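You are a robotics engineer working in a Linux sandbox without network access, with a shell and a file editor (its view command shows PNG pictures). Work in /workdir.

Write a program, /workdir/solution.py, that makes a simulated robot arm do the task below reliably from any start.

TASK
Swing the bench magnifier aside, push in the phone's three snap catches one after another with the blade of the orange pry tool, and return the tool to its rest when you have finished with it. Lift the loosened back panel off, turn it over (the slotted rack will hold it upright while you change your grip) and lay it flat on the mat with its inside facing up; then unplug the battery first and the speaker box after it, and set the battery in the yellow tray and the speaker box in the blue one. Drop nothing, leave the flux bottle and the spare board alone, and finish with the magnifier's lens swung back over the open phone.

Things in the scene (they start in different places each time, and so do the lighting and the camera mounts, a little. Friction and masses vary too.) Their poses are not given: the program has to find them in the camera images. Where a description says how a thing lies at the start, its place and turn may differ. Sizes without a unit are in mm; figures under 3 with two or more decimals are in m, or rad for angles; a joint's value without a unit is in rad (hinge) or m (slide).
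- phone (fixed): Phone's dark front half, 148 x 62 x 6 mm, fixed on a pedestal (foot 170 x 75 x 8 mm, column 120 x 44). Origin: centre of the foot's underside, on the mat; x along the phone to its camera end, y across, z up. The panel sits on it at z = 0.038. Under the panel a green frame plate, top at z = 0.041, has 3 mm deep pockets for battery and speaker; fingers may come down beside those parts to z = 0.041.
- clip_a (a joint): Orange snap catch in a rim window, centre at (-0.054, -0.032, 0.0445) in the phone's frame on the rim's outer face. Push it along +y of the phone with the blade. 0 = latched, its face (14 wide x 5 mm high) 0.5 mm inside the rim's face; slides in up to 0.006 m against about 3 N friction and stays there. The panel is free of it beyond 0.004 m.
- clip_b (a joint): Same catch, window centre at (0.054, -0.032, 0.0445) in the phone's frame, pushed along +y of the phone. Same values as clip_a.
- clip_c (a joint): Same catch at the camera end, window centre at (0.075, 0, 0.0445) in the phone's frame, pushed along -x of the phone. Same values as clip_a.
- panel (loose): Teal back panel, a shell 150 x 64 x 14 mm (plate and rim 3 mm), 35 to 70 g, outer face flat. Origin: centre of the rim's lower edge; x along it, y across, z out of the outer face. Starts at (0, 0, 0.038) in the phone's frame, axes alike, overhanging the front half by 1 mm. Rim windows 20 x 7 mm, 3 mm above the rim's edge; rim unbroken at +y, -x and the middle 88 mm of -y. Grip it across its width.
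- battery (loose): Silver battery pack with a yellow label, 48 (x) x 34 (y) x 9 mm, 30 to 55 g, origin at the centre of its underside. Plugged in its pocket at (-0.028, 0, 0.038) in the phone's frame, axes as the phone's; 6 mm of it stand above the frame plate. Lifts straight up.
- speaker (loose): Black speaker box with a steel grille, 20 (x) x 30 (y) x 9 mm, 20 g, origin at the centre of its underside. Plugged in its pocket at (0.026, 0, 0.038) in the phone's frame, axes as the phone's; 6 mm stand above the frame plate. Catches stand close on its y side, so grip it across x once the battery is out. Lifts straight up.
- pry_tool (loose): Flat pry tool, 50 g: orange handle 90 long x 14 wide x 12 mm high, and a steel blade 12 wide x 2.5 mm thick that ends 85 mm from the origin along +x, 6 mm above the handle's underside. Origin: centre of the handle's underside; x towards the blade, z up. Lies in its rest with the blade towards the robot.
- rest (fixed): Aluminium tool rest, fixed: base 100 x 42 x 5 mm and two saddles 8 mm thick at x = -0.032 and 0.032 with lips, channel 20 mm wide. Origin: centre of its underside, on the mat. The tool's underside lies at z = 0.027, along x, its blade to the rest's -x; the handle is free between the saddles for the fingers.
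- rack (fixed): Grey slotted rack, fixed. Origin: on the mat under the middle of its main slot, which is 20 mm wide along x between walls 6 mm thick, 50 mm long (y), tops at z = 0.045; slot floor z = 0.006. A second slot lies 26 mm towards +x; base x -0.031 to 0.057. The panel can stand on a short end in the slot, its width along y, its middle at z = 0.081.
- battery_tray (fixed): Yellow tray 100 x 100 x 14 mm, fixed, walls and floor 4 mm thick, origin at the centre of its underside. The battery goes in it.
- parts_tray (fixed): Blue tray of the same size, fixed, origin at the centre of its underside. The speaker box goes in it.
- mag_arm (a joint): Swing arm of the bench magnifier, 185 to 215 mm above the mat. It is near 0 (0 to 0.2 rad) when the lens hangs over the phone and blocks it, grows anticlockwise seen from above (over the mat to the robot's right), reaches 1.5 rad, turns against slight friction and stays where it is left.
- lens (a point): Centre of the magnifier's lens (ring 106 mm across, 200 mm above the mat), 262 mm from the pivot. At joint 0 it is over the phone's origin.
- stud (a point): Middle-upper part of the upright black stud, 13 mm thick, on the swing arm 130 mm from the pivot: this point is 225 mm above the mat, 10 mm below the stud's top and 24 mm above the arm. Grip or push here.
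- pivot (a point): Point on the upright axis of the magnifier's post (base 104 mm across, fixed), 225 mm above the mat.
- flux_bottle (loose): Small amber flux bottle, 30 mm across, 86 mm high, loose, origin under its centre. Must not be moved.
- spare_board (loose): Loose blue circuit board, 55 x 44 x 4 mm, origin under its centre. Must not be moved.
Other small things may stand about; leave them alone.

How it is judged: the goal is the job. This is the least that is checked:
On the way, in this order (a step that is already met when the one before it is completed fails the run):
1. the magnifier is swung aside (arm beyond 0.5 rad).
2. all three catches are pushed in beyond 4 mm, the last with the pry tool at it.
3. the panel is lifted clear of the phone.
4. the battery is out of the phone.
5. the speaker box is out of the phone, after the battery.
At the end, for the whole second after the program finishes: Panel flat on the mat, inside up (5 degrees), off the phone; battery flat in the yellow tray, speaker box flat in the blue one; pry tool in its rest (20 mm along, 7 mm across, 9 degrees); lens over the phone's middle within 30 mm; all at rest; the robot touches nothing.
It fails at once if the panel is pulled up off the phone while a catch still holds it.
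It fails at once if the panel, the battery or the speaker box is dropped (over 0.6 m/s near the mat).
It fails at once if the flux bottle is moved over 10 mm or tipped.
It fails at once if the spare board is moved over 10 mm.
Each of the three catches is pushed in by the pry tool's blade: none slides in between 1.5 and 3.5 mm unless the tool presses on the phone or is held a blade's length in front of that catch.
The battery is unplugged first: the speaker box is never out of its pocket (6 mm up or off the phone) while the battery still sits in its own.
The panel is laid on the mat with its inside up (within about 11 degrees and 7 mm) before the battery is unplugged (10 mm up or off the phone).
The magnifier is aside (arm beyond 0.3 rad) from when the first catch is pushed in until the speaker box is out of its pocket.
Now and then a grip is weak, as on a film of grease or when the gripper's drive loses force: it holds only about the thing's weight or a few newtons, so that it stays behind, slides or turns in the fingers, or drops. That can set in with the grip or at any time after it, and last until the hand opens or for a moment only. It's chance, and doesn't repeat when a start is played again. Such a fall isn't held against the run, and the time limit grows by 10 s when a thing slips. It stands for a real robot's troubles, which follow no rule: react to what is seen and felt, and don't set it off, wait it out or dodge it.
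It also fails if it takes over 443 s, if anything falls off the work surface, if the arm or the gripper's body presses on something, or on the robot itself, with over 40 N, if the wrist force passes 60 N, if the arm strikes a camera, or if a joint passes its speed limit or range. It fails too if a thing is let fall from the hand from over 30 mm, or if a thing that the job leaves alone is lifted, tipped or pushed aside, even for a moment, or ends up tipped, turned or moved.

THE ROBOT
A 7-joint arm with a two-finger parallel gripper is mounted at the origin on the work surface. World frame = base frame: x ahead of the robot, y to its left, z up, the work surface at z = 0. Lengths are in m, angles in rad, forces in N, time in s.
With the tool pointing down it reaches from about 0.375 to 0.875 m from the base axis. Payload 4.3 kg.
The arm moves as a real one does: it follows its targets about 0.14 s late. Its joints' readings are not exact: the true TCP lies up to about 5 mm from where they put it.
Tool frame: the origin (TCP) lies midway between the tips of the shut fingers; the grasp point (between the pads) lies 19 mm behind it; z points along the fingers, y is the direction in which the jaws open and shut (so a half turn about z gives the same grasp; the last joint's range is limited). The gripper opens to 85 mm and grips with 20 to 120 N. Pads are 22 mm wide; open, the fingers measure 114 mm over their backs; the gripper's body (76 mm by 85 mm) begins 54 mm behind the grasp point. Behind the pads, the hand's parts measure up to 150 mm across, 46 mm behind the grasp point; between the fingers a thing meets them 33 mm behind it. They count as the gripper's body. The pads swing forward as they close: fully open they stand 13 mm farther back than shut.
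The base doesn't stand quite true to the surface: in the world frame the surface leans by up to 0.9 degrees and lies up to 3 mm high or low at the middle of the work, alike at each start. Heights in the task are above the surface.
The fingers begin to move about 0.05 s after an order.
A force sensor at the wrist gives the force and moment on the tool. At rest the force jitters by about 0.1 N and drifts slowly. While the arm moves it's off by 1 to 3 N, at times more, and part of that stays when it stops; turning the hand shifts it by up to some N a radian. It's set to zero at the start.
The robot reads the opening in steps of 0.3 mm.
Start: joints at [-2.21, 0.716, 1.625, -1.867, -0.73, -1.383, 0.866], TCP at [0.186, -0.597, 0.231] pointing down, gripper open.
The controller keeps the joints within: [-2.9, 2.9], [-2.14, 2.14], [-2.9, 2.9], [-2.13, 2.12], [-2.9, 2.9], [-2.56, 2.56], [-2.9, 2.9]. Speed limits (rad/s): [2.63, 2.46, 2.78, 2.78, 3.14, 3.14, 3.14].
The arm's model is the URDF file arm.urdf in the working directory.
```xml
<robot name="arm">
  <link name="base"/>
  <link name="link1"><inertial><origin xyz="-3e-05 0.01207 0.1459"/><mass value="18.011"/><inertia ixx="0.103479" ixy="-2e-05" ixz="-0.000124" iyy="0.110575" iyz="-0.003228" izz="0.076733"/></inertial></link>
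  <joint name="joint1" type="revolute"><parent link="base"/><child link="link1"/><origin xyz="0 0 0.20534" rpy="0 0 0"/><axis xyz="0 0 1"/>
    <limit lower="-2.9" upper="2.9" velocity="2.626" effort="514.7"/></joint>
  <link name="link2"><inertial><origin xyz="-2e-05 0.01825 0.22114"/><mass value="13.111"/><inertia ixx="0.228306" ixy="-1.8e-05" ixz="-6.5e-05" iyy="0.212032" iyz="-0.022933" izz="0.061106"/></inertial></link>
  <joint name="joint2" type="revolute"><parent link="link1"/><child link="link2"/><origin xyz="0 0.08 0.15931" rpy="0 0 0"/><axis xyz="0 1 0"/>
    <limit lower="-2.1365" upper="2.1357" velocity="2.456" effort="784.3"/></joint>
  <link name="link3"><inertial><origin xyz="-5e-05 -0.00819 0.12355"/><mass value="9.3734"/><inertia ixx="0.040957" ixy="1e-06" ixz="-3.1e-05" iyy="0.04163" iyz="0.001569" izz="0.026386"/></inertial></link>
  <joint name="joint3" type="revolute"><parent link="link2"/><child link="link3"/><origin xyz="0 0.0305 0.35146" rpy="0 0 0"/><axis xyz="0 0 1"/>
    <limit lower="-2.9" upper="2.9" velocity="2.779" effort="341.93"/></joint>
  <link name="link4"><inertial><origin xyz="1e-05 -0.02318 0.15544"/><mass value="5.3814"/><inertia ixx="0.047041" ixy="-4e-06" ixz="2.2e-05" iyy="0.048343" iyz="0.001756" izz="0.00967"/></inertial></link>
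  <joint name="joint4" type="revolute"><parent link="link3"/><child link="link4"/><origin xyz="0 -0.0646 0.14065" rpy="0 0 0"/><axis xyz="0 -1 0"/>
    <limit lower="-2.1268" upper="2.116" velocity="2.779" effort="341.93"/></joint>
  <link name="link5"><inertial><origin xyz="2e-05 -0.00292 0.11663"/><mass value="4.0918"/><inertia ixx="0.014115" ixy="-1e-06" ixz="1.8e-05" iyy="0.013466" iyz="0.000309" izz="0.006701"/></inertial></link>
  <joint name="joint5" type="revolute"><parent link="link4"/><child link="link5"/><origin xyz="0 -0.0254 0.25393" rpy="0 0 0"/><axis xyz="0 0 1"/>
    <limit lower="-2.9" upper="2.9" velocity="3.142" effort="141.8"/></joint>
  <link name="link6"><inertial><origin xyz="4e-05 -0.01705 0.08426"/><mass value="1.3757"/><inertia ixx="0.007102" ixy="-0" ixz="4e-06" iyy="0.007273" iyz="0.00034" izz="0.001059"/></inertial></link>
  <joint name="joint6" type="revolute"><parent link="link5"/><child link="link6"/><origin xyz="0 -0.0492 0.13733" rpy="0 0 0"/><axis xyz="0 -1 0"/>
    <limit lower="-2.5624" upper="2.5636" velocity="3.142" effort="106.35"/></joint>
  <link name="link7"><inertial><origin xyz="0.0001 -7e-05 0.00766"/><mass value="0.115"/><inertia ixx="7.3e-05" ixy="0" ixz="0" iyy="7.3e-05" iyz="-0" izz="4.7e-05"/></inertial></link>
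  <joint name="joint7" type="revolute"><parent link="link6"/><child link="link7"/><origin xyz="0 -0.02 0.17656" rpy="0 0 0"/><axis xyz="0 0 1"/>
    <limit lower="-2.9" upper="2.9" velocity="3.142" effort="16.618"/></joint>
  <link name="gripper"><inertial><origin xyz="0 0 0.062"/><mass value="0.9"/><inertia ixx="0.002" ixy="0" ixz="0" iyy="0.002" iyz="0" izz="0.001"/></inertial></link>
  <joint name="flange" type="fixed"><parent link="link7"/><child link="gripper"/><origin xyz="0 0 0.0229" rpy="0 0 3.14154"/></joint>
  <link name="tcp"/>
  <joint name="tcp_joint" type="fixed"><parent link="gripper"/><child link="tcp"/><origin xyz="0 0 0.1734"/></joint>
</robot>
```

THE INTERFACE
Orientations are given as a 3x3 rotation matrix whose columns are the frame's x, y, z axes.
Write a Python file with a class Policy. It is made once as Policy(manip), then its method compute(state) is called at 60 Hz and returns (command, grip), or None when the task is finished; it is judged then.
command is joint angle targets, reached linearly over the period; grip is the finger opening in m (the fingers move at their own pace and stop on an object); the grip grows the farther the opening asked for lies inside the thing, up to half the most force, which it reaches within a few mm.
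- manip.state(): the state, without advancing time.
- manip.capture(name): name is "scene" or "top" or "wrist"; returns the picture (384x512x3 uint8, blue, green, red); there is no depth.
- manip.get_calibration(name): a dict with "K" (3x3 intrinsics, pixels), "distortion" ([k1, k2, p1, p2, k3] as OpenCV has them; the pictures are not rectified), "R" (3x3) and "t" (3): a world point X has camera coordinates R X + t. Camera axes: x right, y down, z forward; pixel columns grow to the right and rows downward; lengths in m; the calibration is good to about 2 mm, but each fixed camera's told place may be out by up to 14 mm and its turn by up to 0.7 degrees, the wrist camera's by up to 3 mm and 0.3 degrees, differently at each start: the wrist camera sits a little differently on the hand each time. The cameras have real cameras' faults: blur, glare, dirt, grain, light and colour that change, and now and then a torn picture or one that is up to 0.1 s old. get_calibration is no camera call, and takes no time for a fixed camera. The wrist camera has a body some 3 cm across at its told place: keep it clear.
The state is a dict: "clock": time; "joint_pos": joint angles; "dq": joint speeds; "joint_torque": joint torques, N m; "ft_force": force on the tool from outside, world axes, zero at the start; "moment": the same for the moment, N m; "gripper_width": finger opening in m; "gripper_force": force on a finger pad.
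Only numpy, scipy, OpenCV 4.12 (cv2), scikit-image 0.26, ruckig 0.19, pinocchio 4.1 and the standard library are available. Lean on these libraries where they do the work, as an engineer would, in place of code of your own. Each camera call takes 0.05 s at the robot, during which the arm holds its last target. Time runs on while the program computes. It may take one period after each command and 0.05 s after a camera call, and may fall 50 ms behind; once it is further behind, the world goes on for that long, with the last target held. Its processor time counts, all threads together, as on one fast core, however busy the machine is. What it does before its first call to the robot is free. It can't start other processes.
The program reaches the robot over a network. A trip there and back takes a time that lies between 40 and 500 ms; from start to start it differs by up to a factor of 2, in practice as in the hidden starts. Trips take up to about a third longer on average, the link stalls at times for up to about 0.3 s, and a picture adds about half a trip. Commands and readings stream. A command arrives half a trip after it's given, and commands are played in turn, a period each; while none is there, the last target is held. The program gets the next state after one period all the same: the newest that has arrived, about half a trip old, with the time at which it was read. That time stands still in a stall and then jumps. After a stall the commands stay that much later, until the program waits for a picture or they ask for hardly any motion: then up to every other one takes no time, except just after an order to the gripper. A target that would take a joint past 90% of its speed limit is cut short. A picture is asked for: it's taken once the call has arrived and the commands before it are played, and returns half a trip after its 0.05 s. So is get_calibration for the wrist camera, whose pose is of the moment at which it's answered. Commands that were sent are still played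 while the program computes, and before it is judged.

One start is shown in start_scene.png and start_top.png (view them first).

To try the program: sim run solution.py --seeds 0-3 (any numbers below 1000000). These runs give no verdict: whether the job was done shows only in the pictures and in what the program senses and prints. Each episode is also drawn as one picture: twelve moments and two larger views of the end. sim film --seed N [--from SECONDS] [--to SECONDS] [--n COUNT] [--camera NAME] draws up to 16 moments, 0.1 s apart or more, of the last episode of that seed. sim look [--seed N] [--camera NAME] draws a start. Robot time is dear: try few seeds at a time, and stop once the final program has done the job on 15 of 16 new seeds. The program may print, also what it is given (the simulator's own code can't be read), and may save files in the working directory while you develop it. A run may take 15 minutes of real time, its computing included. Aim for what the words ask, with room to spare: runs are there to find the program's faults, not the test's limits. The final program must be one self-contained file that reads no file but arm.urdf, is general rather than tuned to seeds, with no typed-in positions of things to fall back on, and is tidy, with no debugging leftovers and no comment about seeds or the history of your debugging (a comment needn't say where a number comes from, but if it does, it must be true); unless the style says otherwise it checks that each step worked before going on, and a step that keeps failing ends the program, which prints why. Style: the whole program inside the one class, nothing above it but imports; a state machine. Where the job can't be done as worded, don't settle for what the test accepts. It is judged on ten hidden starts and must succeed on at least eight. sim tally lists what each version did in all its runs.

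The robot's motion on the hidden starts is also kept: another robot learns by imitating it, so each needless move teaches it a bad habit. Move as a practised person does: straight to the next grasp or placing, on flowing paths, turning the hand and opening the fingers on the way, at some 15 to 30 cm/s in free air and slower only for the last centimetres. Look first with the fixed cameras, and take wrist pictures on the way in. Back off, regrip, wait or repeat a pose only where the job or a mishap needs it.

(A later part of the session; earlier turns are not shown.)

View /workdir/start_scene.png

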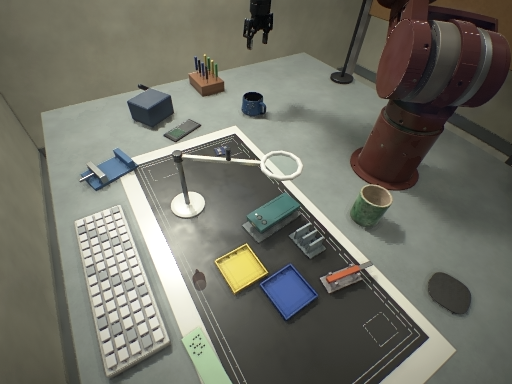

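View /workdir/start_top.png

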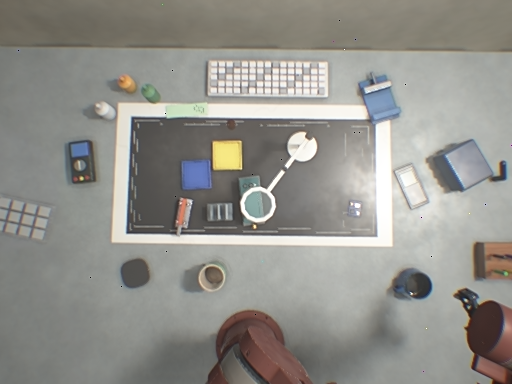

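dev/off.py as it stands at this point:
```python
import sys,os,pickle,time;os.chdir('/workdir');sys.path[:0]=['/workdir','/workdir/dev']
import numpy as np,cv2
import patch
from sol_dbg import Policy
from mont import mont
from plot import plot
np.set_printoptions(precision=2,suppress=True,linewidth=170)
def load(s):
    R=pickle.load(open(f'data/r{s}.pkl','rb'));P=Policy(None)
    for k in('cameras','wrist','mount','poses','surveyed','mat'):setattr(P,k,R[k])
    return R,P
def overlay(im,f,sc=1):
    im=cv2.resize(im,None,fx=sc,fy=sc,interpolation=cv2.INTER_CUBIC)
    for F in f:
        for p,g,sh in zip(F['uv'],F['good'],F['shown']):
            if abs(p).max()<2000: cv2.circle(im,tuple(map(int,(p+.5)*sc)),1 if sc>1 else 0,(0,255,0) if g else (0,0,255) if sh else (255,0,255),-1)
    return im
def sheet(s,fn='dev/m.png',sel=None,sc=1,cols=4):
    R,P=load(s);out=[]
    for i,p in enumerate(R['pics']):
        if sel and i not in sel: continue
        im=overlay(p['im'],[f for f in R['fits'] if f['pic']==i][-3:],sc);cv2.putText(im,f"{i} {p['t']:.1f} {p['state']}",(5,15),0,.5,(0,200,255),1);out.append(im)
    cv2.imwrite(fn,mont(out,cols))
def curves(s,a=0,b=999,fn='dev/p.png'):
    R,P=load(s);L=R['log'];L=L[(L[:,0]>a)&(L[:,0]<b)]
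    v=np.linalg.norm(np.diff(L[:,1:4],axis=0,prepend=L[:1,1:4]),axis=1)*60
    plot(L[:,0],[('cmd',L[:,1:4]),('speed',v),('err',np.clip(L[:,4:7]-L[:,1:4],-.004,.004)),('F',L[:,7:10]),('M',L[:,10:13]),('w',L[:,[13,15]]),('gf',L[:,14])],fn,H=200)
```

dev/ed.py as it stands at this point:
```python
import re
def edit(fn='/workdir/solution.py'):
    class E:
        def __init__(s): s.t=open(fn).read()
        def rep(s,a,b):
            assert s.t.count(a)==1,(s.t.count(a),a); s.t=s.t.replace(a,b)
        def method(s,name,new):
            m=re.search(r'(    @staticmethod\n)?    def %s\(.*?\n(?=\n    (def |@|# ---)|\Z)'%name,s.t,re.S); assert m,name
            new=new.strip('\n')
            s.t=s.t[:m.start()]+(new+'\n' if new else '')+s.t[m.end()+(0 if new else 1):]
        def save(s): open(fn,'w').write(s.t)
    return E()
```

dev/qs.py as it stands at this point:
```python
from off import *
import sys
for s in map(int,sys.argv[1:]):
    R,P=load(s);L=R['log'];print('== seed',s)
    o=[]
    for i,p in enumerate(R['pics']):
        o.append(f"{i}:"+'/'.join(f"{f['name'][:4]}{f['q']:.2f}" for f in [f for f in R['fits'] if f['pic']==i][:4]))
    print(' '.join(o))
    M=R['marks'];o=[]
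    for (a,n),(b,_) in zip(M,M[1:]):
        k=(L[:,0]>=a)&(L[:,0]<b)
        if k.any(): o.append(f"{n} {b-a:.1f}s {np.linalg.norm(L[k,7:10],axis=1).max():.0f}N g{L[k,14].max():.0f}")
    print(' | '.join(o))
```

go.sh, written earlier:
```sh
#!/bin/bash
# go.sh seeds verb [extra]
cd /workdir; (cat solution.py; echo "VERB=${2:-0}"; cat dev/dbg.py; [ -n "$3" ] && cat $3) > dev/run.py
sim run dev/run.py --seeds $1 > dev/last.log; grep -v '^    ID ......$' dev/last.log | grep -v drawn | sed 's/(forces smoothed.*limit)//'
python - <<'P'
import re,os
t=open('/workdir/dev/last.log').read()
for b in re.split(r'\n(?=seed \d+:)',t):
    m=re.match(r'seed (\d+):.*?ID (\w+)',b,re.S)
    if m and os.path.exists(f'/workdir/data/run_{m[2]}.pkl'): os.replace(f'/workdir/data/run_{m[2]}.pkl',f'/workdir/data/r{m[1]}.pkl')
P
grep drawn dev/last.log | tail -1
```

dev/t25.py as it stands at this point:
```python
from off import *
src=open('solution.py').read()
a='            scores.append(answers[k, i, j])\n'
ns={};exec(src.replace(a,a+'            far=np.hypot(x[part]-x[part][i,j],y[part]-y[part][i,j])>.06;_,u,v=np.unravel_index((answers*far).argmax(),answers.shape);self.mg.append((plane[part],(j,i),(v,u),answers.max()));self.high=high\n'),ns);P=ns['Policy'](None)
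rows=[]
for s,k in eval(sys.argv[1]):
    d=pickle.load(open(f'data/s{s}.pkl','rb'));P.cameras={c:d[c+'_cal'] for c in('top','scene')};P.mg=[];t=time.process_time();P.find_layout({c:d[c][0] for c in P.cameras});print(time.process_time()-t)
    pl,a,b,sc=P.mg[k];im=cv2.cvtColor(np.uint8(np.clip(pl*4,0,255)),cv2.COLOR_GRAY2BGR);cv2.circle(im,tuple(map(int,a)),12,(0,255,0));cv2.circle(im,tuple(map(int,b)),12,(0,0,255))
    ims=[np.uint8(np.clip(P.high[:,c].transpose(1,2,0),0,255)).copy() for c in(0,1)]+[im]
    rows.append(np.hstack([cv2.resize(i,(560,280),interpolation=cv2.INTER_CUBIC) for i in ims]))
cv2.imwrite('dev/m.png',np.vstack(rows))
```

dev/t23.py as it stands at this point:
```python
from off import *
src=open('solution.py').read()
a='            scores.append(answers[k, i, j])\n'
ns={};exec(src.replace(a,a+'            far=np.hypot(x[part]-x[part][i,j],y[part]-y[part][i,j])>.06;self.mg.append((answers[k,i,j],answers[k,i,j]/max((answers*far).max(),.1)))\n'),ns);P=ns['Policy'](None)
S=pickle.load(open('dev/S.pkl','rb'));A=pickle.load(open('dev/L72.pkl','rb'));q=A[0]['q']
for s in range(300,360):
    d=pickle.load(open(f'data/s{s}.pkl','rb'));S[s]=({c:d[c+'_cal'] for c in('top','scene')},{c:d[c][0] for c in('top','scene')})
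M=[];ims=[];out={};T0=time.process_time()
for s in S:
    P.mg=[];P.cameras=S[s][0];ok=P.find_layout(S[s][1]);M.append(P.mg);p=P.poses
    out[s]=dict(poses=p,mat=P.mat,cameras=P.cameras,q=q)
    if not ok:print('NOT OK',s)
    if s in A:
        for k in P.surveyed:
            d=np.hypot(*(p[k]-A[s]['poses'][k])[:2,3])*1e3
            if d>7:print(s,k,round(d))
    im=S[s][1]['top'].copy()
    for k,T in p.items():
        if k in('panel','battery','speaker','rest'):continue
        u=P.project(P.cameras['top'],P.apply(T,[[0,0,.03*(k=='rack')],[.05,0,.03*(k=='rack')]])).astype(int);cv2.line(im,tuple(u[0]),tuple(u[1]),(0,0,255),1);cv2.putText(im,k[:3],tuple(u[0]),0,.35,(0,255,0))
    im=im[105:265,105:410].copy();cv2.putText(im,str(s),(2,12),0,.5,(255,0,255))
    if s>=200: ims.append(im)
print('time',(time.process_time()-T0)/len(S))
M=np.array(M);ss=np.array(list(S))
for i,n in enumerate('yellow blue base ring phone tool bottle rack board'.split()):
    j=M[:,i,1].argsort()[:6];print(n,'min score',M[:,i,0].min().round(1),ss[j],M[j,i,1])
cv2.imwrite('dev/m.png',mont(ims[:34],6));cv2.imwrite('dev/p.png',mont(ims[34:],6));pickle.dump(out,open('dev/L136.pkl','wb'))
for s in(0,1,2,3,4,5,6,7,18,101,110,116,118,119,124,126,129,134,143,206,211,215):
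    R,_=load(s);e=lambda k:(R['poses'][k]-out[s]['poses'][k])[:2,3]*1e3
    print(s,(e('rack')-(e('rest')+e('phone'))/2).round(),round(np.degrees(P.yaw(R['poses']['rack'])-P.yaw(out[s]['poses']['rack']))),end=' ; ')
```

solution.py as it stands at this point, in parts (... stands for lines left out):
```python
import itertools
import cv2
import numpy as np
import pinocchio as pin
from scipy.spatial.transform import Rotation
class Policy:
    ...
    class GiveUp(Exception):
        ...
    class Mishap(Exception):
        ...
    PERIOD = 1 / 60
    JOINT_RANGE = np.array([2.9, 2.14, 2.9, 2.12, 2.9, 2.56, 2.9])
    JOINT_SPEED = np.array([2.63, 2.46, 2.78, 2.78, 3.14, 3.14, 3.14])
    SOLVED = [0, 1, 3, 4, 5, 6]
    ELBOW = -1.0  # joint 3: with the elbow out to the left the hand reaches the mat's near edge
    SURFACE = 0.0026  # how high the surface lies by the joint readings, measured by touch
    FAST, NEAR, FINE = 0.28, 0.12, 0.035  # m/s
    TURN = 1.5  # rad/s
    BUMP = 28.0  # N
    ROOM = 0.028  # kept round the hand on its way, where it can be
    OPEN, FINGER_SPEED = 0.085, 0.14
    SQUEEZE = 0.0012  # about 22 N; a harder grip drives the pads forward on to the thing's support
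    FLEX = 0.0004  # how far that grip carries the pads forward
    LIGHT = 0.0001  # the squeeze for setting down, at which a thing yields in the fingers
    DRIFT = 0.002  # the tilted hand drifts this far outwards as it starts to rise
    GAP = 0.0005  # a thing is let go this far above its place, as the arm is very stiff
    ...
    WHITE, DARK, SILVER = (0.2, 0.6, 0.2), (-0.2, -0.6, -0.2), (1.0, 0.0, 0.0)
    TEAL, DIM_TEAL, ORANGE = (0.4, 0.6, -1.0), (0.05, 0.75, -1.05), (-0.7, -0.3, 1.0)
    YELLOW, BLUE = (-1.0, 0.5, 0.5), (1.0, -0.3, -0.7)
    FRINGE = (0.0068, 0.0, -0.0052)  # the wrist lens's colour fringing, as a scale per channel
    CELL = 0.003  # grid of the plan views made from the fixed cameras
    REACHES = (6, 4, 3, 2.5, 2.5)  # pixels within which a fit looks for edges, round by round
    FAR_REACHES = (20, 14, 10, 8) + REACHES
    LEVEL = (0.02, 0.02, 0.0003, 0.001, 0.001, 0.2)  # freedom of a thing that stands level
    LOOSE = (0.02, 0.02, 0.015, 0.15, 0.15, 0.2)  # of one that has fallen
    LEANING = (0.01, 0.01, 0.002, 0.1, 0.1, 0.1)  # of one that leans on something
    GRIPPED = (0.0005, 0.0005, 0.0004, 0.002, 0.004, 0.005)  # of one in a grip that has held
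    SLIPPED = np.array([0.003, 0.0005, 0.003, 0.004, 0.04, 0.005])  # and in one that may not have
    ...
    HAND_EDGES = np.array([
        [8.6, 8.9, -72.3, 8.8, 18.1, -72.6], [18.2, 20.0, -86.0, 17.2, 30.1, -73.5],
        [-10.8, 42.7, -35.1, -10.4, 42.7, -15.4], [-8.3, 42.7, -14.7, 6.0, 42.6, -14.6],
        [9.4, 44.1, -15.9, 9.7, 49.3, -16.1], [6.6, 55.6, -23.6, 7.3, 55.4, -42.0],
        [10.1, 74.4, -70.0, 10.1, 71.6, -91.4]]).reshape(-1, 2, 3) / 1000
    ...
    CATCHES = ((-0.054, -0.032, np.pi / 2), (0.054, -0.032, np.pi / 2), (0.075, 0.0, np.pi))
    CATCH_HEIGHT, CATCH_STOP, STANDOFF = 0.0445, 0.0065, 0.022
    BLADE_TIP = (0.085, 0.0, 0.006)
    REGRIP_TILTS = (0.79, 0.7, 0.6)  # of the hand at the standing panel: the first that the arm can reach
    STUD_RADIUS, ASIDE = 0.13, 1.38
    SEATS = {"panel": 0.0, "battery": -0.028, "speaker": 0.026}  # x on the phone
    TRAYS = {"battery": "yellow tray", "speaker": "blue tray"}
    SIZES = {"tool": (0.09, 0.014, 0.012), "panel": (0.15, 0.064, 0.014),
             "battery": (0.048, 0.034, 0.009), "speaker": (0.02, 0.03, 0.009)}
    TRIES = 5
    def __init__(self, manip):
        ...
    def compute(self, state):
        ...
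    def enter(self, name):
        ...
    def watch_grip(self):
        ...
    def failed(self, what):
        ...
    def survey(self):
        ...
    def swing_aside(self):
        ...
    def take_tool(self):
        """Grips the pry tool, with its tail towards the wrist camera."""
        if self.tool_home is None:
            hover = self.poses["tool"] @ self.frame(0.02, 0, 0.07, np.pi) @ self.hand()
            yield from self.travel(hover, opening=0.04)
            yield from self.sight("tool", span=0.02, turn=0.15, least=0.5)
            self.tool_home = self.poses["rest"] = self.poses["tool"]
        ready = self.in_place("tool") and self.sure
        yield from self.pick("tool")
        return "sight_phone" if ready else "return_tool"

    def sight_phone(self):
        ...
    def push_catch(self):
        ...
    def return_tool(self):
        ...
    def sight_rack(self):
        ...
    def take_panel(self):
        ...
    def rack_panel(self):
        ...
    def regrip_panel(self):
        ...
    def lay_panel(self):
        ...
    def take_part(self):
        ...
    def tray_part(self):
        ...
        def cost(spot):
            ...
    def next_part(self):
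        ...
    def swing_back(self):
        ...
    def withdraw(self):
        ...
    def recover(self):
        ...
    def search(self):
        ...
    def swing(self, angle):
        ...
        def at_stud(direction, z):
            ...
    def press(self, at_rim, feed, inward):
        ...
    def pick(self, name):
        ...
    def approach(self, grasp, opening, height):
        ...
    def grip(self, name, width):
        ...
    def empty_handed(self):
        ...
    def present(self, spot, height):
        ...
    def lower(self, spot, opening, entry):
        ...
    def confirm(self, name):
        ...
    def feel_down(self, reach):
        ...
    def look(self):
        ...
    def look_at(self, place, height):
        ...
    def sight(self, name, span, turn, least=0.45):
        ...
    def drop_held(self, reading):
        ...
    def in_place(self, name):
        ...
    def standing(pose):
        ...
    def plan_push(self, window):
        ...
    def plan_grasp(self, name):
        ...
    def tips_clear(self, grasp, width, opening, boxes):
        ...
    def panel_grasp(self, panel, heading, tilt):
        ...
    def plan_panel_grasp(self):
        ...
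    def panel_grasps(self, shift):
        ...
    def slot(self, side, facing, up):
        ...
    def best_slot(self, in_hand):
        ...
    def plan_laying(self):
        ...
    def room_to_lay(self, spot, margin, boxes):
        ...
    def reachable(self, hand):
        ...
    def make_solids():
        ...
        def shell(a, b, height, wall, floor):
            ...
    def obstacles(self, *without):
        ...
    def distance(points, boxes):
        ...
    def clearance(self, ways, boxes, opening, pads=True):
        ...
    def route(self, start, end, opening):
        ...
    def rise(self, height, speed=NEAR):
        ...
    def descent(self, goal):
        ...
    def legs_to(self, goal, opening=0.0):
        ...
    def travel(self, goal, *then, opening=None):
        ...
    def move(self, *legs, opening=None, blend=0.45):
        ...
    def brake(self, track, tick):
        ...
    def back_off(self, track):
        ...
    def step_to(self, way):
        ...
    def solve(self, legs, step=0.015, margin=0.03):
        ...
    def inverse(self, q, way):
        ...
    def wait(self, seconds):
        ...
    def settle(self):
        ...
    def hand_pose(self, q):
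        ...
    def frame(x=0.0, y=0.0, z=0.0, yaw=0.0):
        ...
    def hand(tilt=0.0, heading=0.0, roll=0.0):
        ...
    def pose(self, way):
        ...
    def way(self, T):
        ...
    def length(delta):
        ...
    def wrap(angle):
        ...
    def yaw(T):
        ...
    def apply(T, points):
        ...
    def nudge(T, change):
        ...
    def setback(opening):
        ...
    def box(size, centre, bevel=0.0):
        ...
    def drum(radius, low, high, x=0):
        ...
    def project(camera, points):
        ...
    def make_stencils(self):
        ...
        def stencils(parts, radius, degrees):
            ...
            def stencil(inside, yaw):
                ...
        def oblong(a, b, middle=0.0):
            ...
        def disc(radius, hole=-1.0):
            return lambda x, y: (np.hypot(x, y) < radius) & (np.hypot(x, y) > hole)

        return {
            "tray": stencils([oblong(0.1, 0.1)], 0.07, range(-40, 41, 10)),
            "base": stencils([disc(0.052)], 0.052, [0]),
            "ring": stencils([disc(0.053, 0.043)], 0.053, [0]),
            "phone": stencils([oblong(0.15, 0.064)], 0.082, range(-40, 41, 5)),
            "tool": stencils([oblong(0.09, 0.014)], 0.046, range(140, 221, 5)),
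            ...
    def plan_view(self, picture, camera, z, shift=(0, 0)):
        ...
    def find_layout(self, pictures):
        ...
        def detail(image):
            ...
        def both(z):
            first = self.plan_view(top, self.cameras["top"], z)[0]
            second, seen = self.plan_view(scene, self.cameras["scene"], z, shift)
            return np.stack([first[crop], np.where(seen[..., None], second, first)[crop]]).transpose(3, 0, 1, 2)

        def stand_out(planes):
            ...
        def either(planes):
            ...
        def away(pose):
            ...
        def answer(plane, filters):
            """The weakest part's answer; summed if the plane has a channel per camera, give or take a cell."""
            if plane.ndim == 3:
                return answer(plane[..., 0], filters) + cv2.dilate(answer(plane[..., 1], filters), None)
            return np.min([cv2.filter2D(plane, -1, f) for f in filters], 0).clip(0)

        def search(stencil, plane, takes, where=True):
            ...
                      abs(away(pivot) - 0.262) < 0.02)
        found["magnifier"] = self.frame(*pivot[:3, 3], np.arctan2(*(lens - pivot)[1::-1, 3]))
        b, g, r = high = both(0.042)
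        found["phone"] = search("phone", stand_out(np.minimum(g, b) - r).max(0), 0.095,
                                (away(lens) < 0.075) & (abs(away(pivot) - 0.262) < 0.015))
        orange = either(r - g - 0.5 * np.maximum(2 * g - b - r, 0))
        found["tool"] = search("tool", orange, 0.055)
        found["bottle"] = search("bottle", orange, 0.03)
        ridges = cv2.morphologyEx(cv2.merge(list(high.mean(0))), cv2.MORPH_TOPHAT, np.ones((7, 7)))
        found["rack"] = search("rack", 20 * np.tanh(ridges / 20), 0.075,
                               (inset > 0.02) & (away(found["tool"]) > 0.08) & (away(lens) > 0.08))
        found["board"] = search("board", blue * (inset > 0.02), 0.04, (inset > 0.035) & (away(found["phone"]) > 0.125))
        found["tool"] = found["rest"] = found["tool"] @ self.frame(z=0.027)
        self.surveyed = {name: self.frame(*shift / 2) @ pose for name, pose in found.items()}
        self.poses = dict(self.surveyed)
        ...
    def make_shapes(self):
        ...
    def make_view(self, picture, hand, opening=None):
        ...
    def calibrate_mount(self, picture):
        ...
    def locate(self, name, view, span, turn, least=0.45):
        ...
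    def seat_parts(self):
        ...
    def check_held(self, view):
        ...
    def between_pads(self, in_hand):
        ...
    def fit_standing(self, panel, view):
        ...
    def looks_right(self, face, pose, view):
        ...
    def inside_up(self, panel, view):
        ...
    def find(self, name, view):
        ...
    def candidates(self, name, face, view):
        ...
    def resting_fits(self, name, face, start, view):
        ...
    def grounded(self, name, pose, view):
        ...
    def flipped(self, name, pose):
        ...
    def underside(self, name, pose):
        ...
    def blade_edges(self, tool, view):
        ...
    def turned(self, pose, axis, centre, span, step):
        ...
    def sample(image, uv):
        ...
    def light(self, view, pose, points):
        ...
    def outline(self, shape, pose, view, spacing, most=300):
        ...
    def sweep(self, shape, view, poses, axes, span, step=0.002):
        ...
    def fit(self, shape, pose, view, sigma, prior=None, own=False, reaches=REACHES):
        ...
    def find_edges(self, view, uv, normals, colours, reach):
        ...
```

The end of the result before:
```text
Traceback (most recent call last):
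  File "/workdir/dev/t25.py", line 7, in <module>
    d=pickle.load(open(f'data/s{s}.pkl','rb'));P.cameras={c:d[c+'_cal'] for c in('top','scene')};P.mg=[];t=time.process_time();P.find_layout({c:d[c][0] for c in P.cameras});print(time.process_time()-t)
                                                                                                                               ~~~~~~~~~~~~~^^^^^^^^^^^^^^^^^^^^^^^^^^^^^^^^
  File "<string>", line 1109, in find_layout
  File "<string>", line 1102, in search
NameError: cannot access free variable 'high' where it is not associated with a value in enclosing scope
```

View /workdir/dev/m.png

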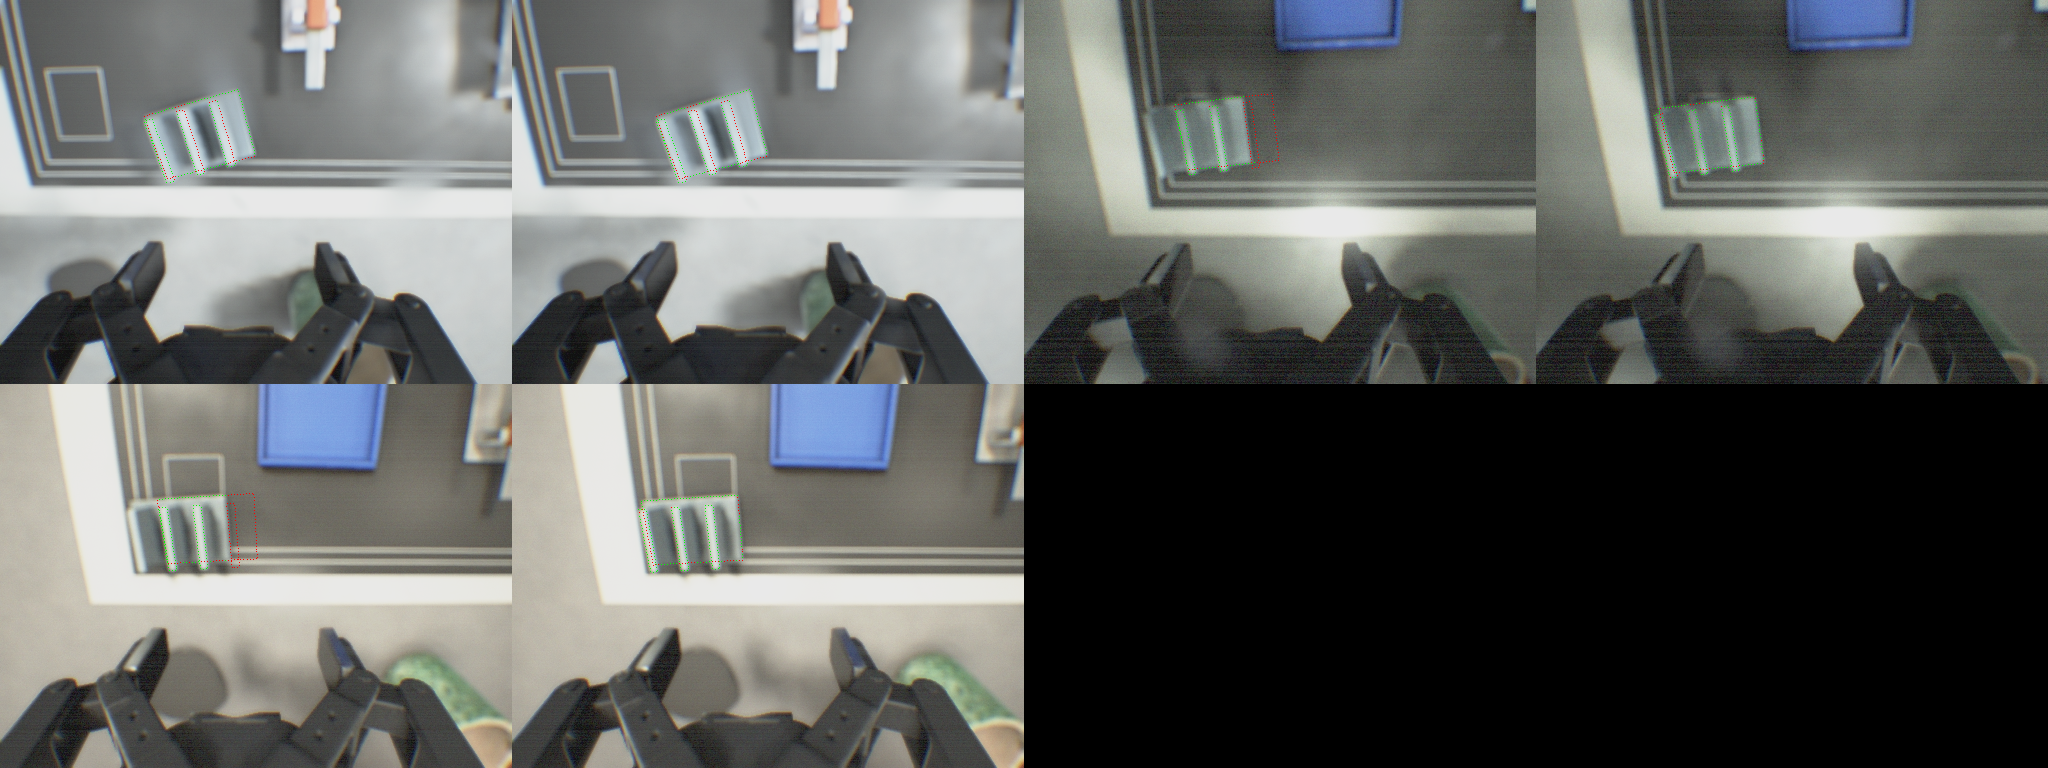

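```bash
cd /workdir/dev; export OMP_NUM_THREADS=1; sed -i 's/self.high=high/self.high=both(.042)/' t25.py; python t25.py "[(118,5),(359,6),(340,6),(312,8),(116,8),(301,2)]"
```

View /workdir/dev/m.png

```text
4.133434467000001
3.526513038
4.319677043
3.5415439929999994
3.6870069280000024
4.039384603000002
```

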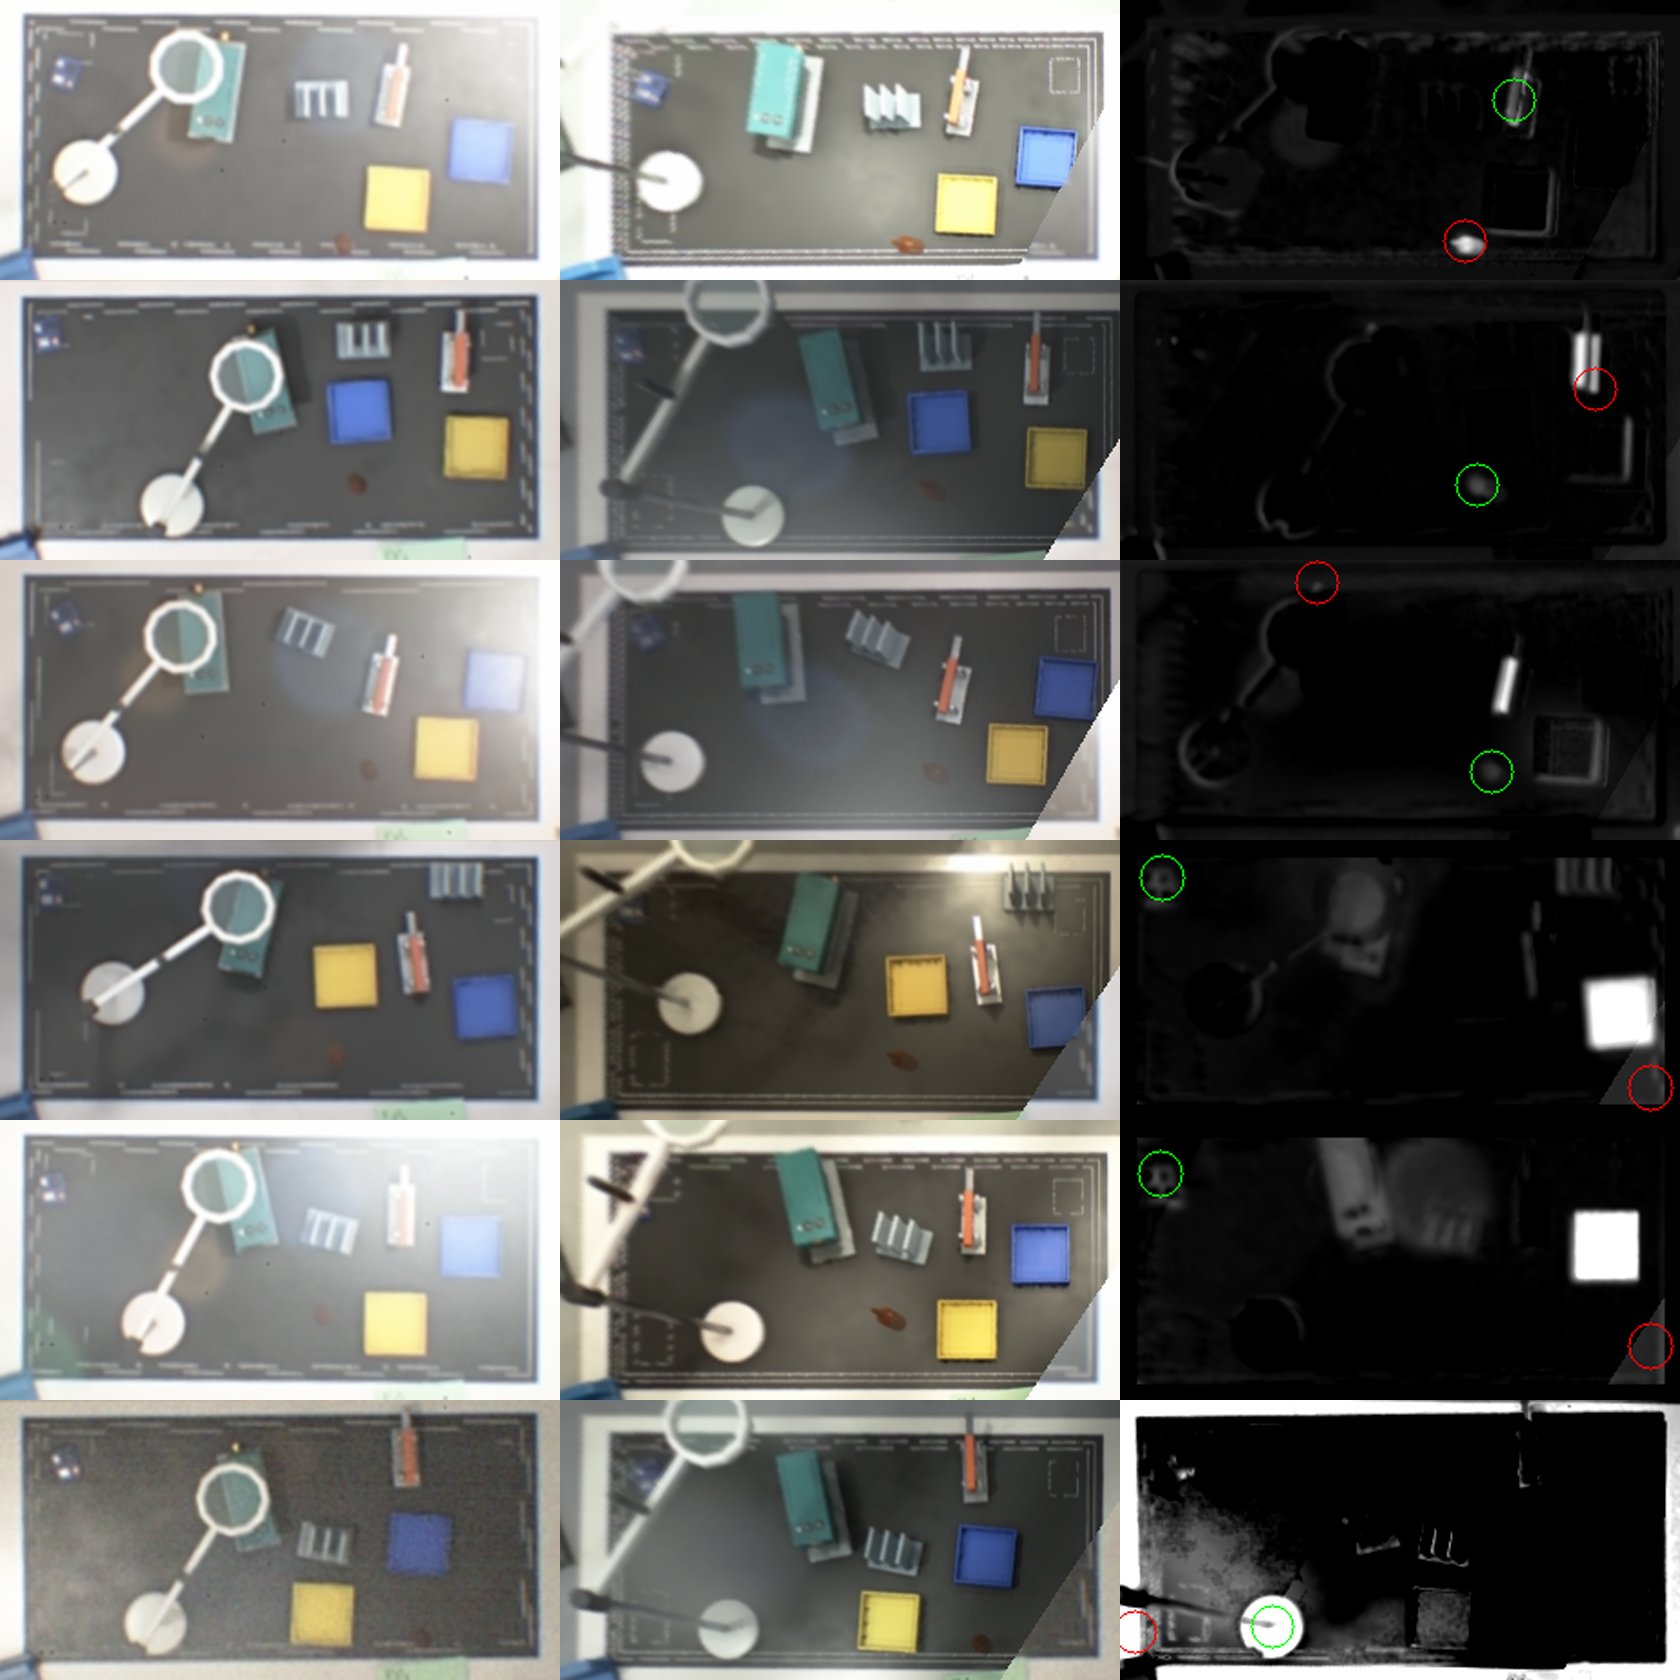

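```bash
cd /workdir/dev; export OMP_NUM_THREADS=1; cat > t26.py <<'EOF'
from off import *
S=pickle.load(open('dev/S.pkl','rb'))
import importlib.util
for fn in('dev/v_validate1.py','solution.py'):
    ns={};exec(open(fn).read(),ns);P=ns['Policy'](None);P.cameras=S[0][0]
    real=cv2.filter2D;log={}
    def f(a,d,k):
        t=time.process_time();r=real(a,d,k);log.setdefault((a.shape,str(a.dtype),k.shape,str(k.dtype)),[]).append(time.process_time()-t);return r
    cv2.filter2D=f;t=time.process_time();P.find_layout(S[0][1]);print(fn,time.process_time()-t);cv2.filter2D=real
    for k,v in log.items():print('  ',k,len(v),round(np.mean(v)*1e3,1))
EOF
python t26.py
```

```text
dev/v_validate1.py 1.8435051620000003
   ((156, 310), 'float32', (57, 57), 'float32') 18 30.7
   ((156, 310), 'float32', (45, 45), 'float32') 17 25.6
   ((156, 190), 'float32', (45, 45), 'float32') 1 14.8
   ((106, 93), 'float32', (65, 65), 'float32') 17 11.4
   ((156, 310), 'float32', (41, 41), 'float32') 17 23.2
   ((156, 310), 'float32', (21, 21), 'float32') 1 21.2
   ((145, 299), 'float32', (29, 29), 'float32') 1 25.4
solution.py 3.323985501
   ((156, 310), 'float32', (57, 57), 'float32') 18 30.8
   ((156, 310), 'float32', (45, 45), 'float32') 1 26.0
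   ((156, 190), 'float32', (45, 45), 'float32') 1 15.7
   ((106, 93), 'float32', (65, 65), 'float32') 17 9.4
   ((156, 310), 'float32', (41, 41), 'float32') 17 24.9
   ((156, 310), 'float32', (21, 21), 'float32') 1 24.4
   ((156, 310), 'float32', (37, 37), 'float32') 96 19.6
   ((145, 299), 'float32', (29, 29), 'float32') 1 17.1
```

```bash
cd /workdir/dev; python - <<'EOF'
import cv2,numpy as np,time
cv2.setNumThreads(1)
from scipy import fft
a=np.float32(np.random.rand(156,310));k=np.float32(np.random.rand(37,37))
def T(n,f):
    f();t=time.process_time()
    for _ in range(20):f()
    print(n,round((time.process_time()-t)*50,2),'ms')
T('filter2D',lambda:cv2.filter2D(a,-1,k))
T('match',lambda:cv2.matchTemplate(cv2.copyMakeBorder(a,18,18,18,18,cv2.BORDER_REFLECT_101),k,cv2.TM_CCORR))
from scipy.signal import fftconvolve
T('fftconv',lambda:fftconvolve(np.pad(a,18,'reflect'),k[::-1,::-1],'valid'))
print(abs(cv2.filter2D(a,-1,k)-cv2.matchTemplate(np.pad(a,18,'reflect'),k,cv2.TM_CCORR)).max())
EOF
```

```text
filter2D 17.1 ms
match 0.79 ms
fftconv 1.99 ms
0.00015258789
```

```bash
cd /workdir/dev; export OMP_NUM_THREADS=1; python - <<'EOF'
from ed import edit
e=edit()
e.rep('''            return np.min([cv2.filter2D(plane, -1, f) for f in filters], 0).clip(0)
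''','''            plane = np.pad(np.float32(plane), len(filters[0]) // 2, "reflect")
            return np.min([cv2.matchTemplate(plane, f, cv2.TM_CCORR) for f in filters], 0).clip(0)
''')
e.rep('stencils([oblong(0.09, 0.014)], 0.046','stencils([oblong(0.045, 0.014, x) for x in (-0.0225, 0.0225)], 0.046')
e.rep('''        found["bottle"] = search("bottle", orange, 0.03)
''','''        ends = [away(found["tool"] @ self.frame(x)) for x in (-0.035, 0.035)]
        found["bottle"] = search("bottle", orange, 0.03, np.minimum(*ends) > 0.04)
''')
e.rep('''            return np.stack([first[crop], np.where(seen[..., None], second, first)[crop]]).transpose(3, 0, 1, 2)
''','''            first, second, seen = first[crop], second[crop], seen[crop]
            second = np.where(seen[..., None], second, first + np.median((second - first)[seen][::7], 0))
            return np.stack([first, second]).transpose(3, 0, 1, 2)
''')
e.save()
EOF
cp L136.pkl L136a.pkl; sed -i "s/A=pickle.load(open('dev\/L72.pkl','rb'))/A=pickle.load(open('dev\/L136a.pkl','rb'))/; s/if d>7:print(s,k,round(d))/dy=np.degrees(P.wrap(P.yaw(p[k])-P.yaw(A[s]['poses'][k])))\n            if d>7 or abs(dy)>7 and 'tray' not in k:print(s,k,round(d),round(dy))/" t23.py; cat >> t23.py <<'EOF'
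print()
for s in(0,1,2,3,4,5,6,7,18,101,110,116,118,119,124,126,129,134,143,206,211,215):
    R,_=load(s);e=lambda k,o:(R['poses'][k]-o[s]['poses'][k])[:2,3]*1e3
    print(s,*[f"{(e('rest',o)-e('phone',o)).round()} {round(np.degrees(P.wrap(P.yaw(R['poses']['rest'])-P.yaw(o[s]['poses']['rest']))))}" for o in(A,out)])
EOF
python t23.py
```

```text
118 tool 7 -10
118 rest 7 -10
time 0.4168969901176471
yellow min score 41.8 [359 332 303 333   0   9] [2.86 3.07 3.87 3.9  4.04 4.05]
blue min score 32.4 [146 118 324 321   8 356] [2.64 2.86 3.07 3.11 3.12 3.17]
base min score 52.6 [301 129  20 333 359 101] [1.39 1.9  1.92 2.09 2.12 2.13]
ring min score 35.0 [313 309 103 119 305 126] [4.49 4.78 4.96 5.15 5.26 5.3 ]
phone min score 10.5 [101 129  20  21 109 304] [1.42 1.82 1.93 2.41 2.43 2.46]
tool min score 7.5 [118 206 356 321 317 119] [1.99 2.96 3.18 3.38 4.59 4.81]
bottle min score 6.3 [340  15 338   0 127 304] [1.46 1.83 1.88 1.9  1.92 1.93]
rack min score 10.6 [321 359 333 128  10 303] [1.93 2.05 2.16 2.16 2.25 2.33]
board min score 5.2 [336 133  11 123 120 101] [1.57 1.63 1.92 2.13 2.18 2.24]
0 [-7. -6.] -3 ; 1 [-3. -1.] 3 ; 2 [0. 2.] 4 ; 3 [-2. -4.] 0 ; 4 [-6.  2.] 6 ; 5 [1. 1.] 2 ; 6 [ 2. -1.] -1 ; 7 [ 4. -8.] 1 ; 18 [ 3. -4.] -2 ; 101 [ 3. -5.] 2 ; 110 [2. 0.] 1 ; 116 [-0.  2.] 0 ; 118 [ 6. -8.] -2 ; 119 [ 4. -7.] 0 ; 124 [-6. -2.] -6 ; 126 [ 2. -6.] 1 ; 129 [ 9. -9.] 1 ; 134 [-4. -1.] 0 ; 143 [-6.  0.] -2 ; 206 [  7. -27.] 3 ; 211 [-1. -4.] 3 ; 215 [ -7. -32.] -6 ; 
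0 [-11. -14.] 0 [ -8. -14.] 0
1 [-6. -1.] 0 [-6. -1.] 0
2 [-3.  4.] 0 [-3.  4.] 0
3 [-5. -6.] 0 [-8. -6.] -5
4 [ -9. -10.] 0 [ -9. -10.] 0
5 [-5. -3.] 0 [-5. -3.] -5
6 [-2. -7.] 0 [-2. -7.] -5
7 [-6. -5.] 0 [-6. -5.] 0
18 [-9. -4.] 0 [-9. -4.] -5
101 [  6. -11.] 0 [  6. -11.] 5
110 [-10.   0.] 0 [-13.   0.] 0
116 [-8. -5.] 0 [-8. -5.] 0
118 [-13.  -5.] 0 [-7. -2.] 10
119 [-6. -4.] 0 [-6. -4.] 0
124 [-9. -7.] 0 [-6. -7.] 0
126 [-6. -7.] 0 [-6. -7.] 0
129 [  8. -12.] 0 [  8. -12.] 0
134 [-11.  -5.] 0 [-11.  -5.] -5
143 [-6. -4.] 0 [-6. -4.] 0
206 [-6. -4.] 0 [-9. -4.] 0
211 [-10.  -6.] 0 [-13.  -6.] 0
215 [-10.  -3.] 0 [-10.  -3.] 0
```

```bash
cd /workdir/dev; export OMP_NUM_THREADS=1; python - <<'EOF'
from ed import edit
e=edit()
e.rep('''            self.tool_home = self.poses["rest"] = self.poses["tool"]
''','''            self.tool_home = self.poses["rest"] = self.poses["tool"]
            self.sighted["rest"] = self.sighted["tool"]
''')
e.rep('self.sight("tool", span=0.02, turn=0.15,','self.sight("tool", span=0.02, turn=0.22,')
e.save()
from off import *
A,B=(pickle.load(open(f'dev/L136{k}.pkl','rb')) for k in('a',''))
for s in(0,1,2,3,4,5,6,7,18,101,110,116,118,119,124,126,129,134,143,206,211,215):
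    R,P=load(s);F=[f for f in R['fits'] if f['name']=='tool'][0];T=F['pose'];p=R['pics'][F['pic']]
    v=P.make_view(p['im'],p['hand'],p['opening']);P.poses=dict(p['poses']);P.sighted={};P.poses['tool'][:3,:3]=B[s]['poses']['tool'][:3,:3];ok=P.locate('tool',v,.02,.22,.5)
    print(s,[round(np.degrees(P.wrap(P.yaw(T)-P.yaw(o[s]['poses']['tool'])))) for o in(A,B)],ok,(P.poses['tool']-T)[:2,3]*1e3,round(F['q'],2))
EOF
sed -i "s/dev\/L72.pkl/dev\/L136.pkl/" kin2.py; python kin2.py > k.txt 2>&1; awk '{print $2}' k.txt | sort | uniq -c; grep -v done k.txt; grep -E "bottle': \((-|[0-9],)|magnifier': \((-|[0-9],)" k.txt
```

```text
0 [1, 1] True [0. 0.] 0.66
1 [0, 0] True [0. 0.] 0.96
2 [-1, -1] True [0. 0.] 0.96
3 [1, -4] True [-0.03  0.01] 0.98
4 [-5, -5] True [0. 0.] 0.94
5 [0, -5] True [ 0.01 -0.01] 1.0
6 [0, -5] True [ 0. -0.] 0.93
7 [-1, -1] True [0. 0.] 0.96
18 [3, -2] True [-0.01 -0.  ] 0.93
101 [-2, 3] True [0.01 0.01] 0.93
110 [1, 1] True [0. 0.] 0.84
116 [0, 0] True [0. 0.] 0.79
118 [-10, 0] True [ 0.02 -0.  ] 0.94
119 [-2, -2] True [0. 0.] 0.87
124 [2, 2] True [0. 0.] 0.98
126 [-2, -2] True [0. 0.] 0.78
129 [-1, -1] True [0. 0.] 0.99
134 [2, -3] True [0.   0.01] 0.83
143 [0, 0] True [0. 0.] 0.6
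206 [0, 0] True [0. 0.] 0.72
211 [-4, -4] True [0. 0.] 0.56
215 [1, 1] True [0. 0.] 0.95
     12 
      2 "/workdir/dev/kin2.py",
      2 "/workdir/dev/sol_dbg.py",
      2 'tool'
      2 (most
      2 =
      1 above
      1 r
      1 value
multiprocessing.pool.RemoteTraceback: 
"""
Traceback (most recent call last):
  File "/workdir/dev/kin2.py", line 29, in run
    c=time.process_time();r=P.compute(st);slow=max(slow,time.process_time()-c)
                            ~~~~~~~~~^^^^
  File "/workdir/dev/sol_dbg.py", line 117, in compute
    next(self.steps)
    ~~~~^^^^^^^^^^^^
  File "/workdir/dev/sol_dbg.py", line 180, in take_tool
    self.sighted["rest"] = self.sighted["tool"]
                           ~~~~~~~~~~~~^^^^^^^^
KeyError: 'tool'
"""

The above exception was the direct cause of the following exception:

Traceback (most recent call last):
  File "/workdir/dev/kin2.py", line 43, in <module>
    for r in p.imap(run,list(map(int,sys.argv[1:])) or list(A)):print(*r,flush=True)
             ~~~~~~^^^^^^^^^^^^^^^^^^^^^^^^^^^^^^^^^^^^^^^^^^^^
KeyError: 'tool'
```

```bash
cd /workdir/dev; export OMP_NUM_THREADS=1; python - <<'EOF'
from ed import edit
e=edit()
e.rep('''            self.sighted["rest"] = self.sighted["tool"]
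''','''            del self.surveyed["rest"]
''')
e.save()
EOF
python kin2.py > k.txt 2>&1; awk '{print $2}' k.txt | sort | uniq -c; grep -v done k.txt; grep -E "bottle': \((-|[0-9],)|magnifier': \((-|[0-9],)" k.txt; cat inj.py | head -5; python - <<'EOF'
from off import *
R,P=load(215);L=R['log'];print(np.unique(np.round(L[(L[:,15]<.02)&(L[:,15]>.012)][:,[15,14]]*[1e3,1],1),axis=0)[::12])
EOF
```

```text
    136 done
110 done 57 0.08 -36 {'bottle': (4, 'return_tool')}
355 done 57 0.19 -27 {'magnifier': (14, 'push_catch'), 'bottle': (8, 'take_panel')}

PLANS={'4f2e40': [('panel', 'rack_panel', 0.55, 0.25, 0.003), ('battery', 'tray_part', 1.0, 0.2, 0.003), ('speaker', 'tray_part', 0.45, 0.2, 0.003)], '0266f7': [('tool', 'return_tool', 1.4, 0.25, 0.003), ('panel', 'lay_panel', 1.5, 0.3, 0.003), ('battery', 'tray_part', 0.8, 0.2, 0.003), ('speaker', 'tray_part', 0.8, 0.2, 0.003)], 'aa59fb': [('panel', 'rack_panel', 2.0, 0.3, 0.003), ('battery', 'tray_part', 0.65, 0.2, 0.003), ('speaker', 'tray_part', 0.65, 0.2, 0.003)]}
_Q=Policy
class Policy(_Q):
    plan=None;until=-1;tick=0
[[12.8  0. ]
 [12.8 24.9]
 [14.2  0. ]
 [15.5  0.9]
 [18.8  6. ]
 [19.   0. ]]
```

```bash
cd /workdir/dev; cat > inj2.py <<'EOF'
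_Q=Policy
class Policy(_Q):
    once=False
    def push_catch(s):
        if not s.once: s.once=True; s.in_hand=s.in_hand@s.frame(.012); print('INJECT belief +12 mm')
        return (yield from super().push_catch())
EOF
./go.sh 212 0 dev/inj2.py; python qs.py 212
```

```text
seed 212: ran (95.07 s, 0.62 s of it while the program computed)
  peaks : {'wrist_N': 15.73, 'joint_speed': 0.6}
  printed:
    INJECT belief +12 mm
    24.2 s: catch 1 didn't go in
    27.9 s: the tool has shifted 12 mm in the fingers
    30.7 s: the tool needs a fresh grip
    ID 12e5c5 END done
1 run
seed 212 drawn, picture: /workdir/pics/film_199_212.png
== seed 212
0:hand0.94/hand0.94 1:magn0.82/phon0.57 2:magn0.80 3:tool0.99 4:phon1.00/bott0.00/tool0.85/tool0.88 5:tool0.71/tool0.94/tool0.93/tool0.94 6:tool0.89/tool0.89/tool0.86/tool0.86 7:tool0.81 8:phon0.99/bott0.00/tool0.88/tool0.88 9:tool0.88 10:rack0.93 11:pane0.79/pane0.75/pane0.95/pane0.94 12:stan0.97 13:pane0.87 14:yell0.88 15:blue0.73 16:magn0.85 17:magn0.82
swing_aside 10.0s 5N g1 | take_tool 5.9s 3N g1 | sight_phone 2.9s 11N g25 | push_catch 5.3s 3N g24 | return_tool 6.5s 3N g24 | take_tool 1.3s 5N g10 | sight_phone 2.9s 11N g25 | push_catch 4.7s 7N g24 | push_catch 5.1s 15N g25 | push_catch 4.9s 14N g24 | return_tool 3.9s 12N g24 | sight_rack 2.2s 2N g0 | take_panel 3.2s 7N g8 | rack_panel 6.4s 16N g25 | regrip_panel 2.7s 5N g8 | lay_panel 3.9s 7N g25 | take_part 3.0s 8N g11 | tray_part 3.6s 15N g20 | take_part 3.0s 6N g10 | tray_part 3.1s 10N g19 | swing_back 7.5s 5N g1 | withdraw 1.2s 2N g0
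```

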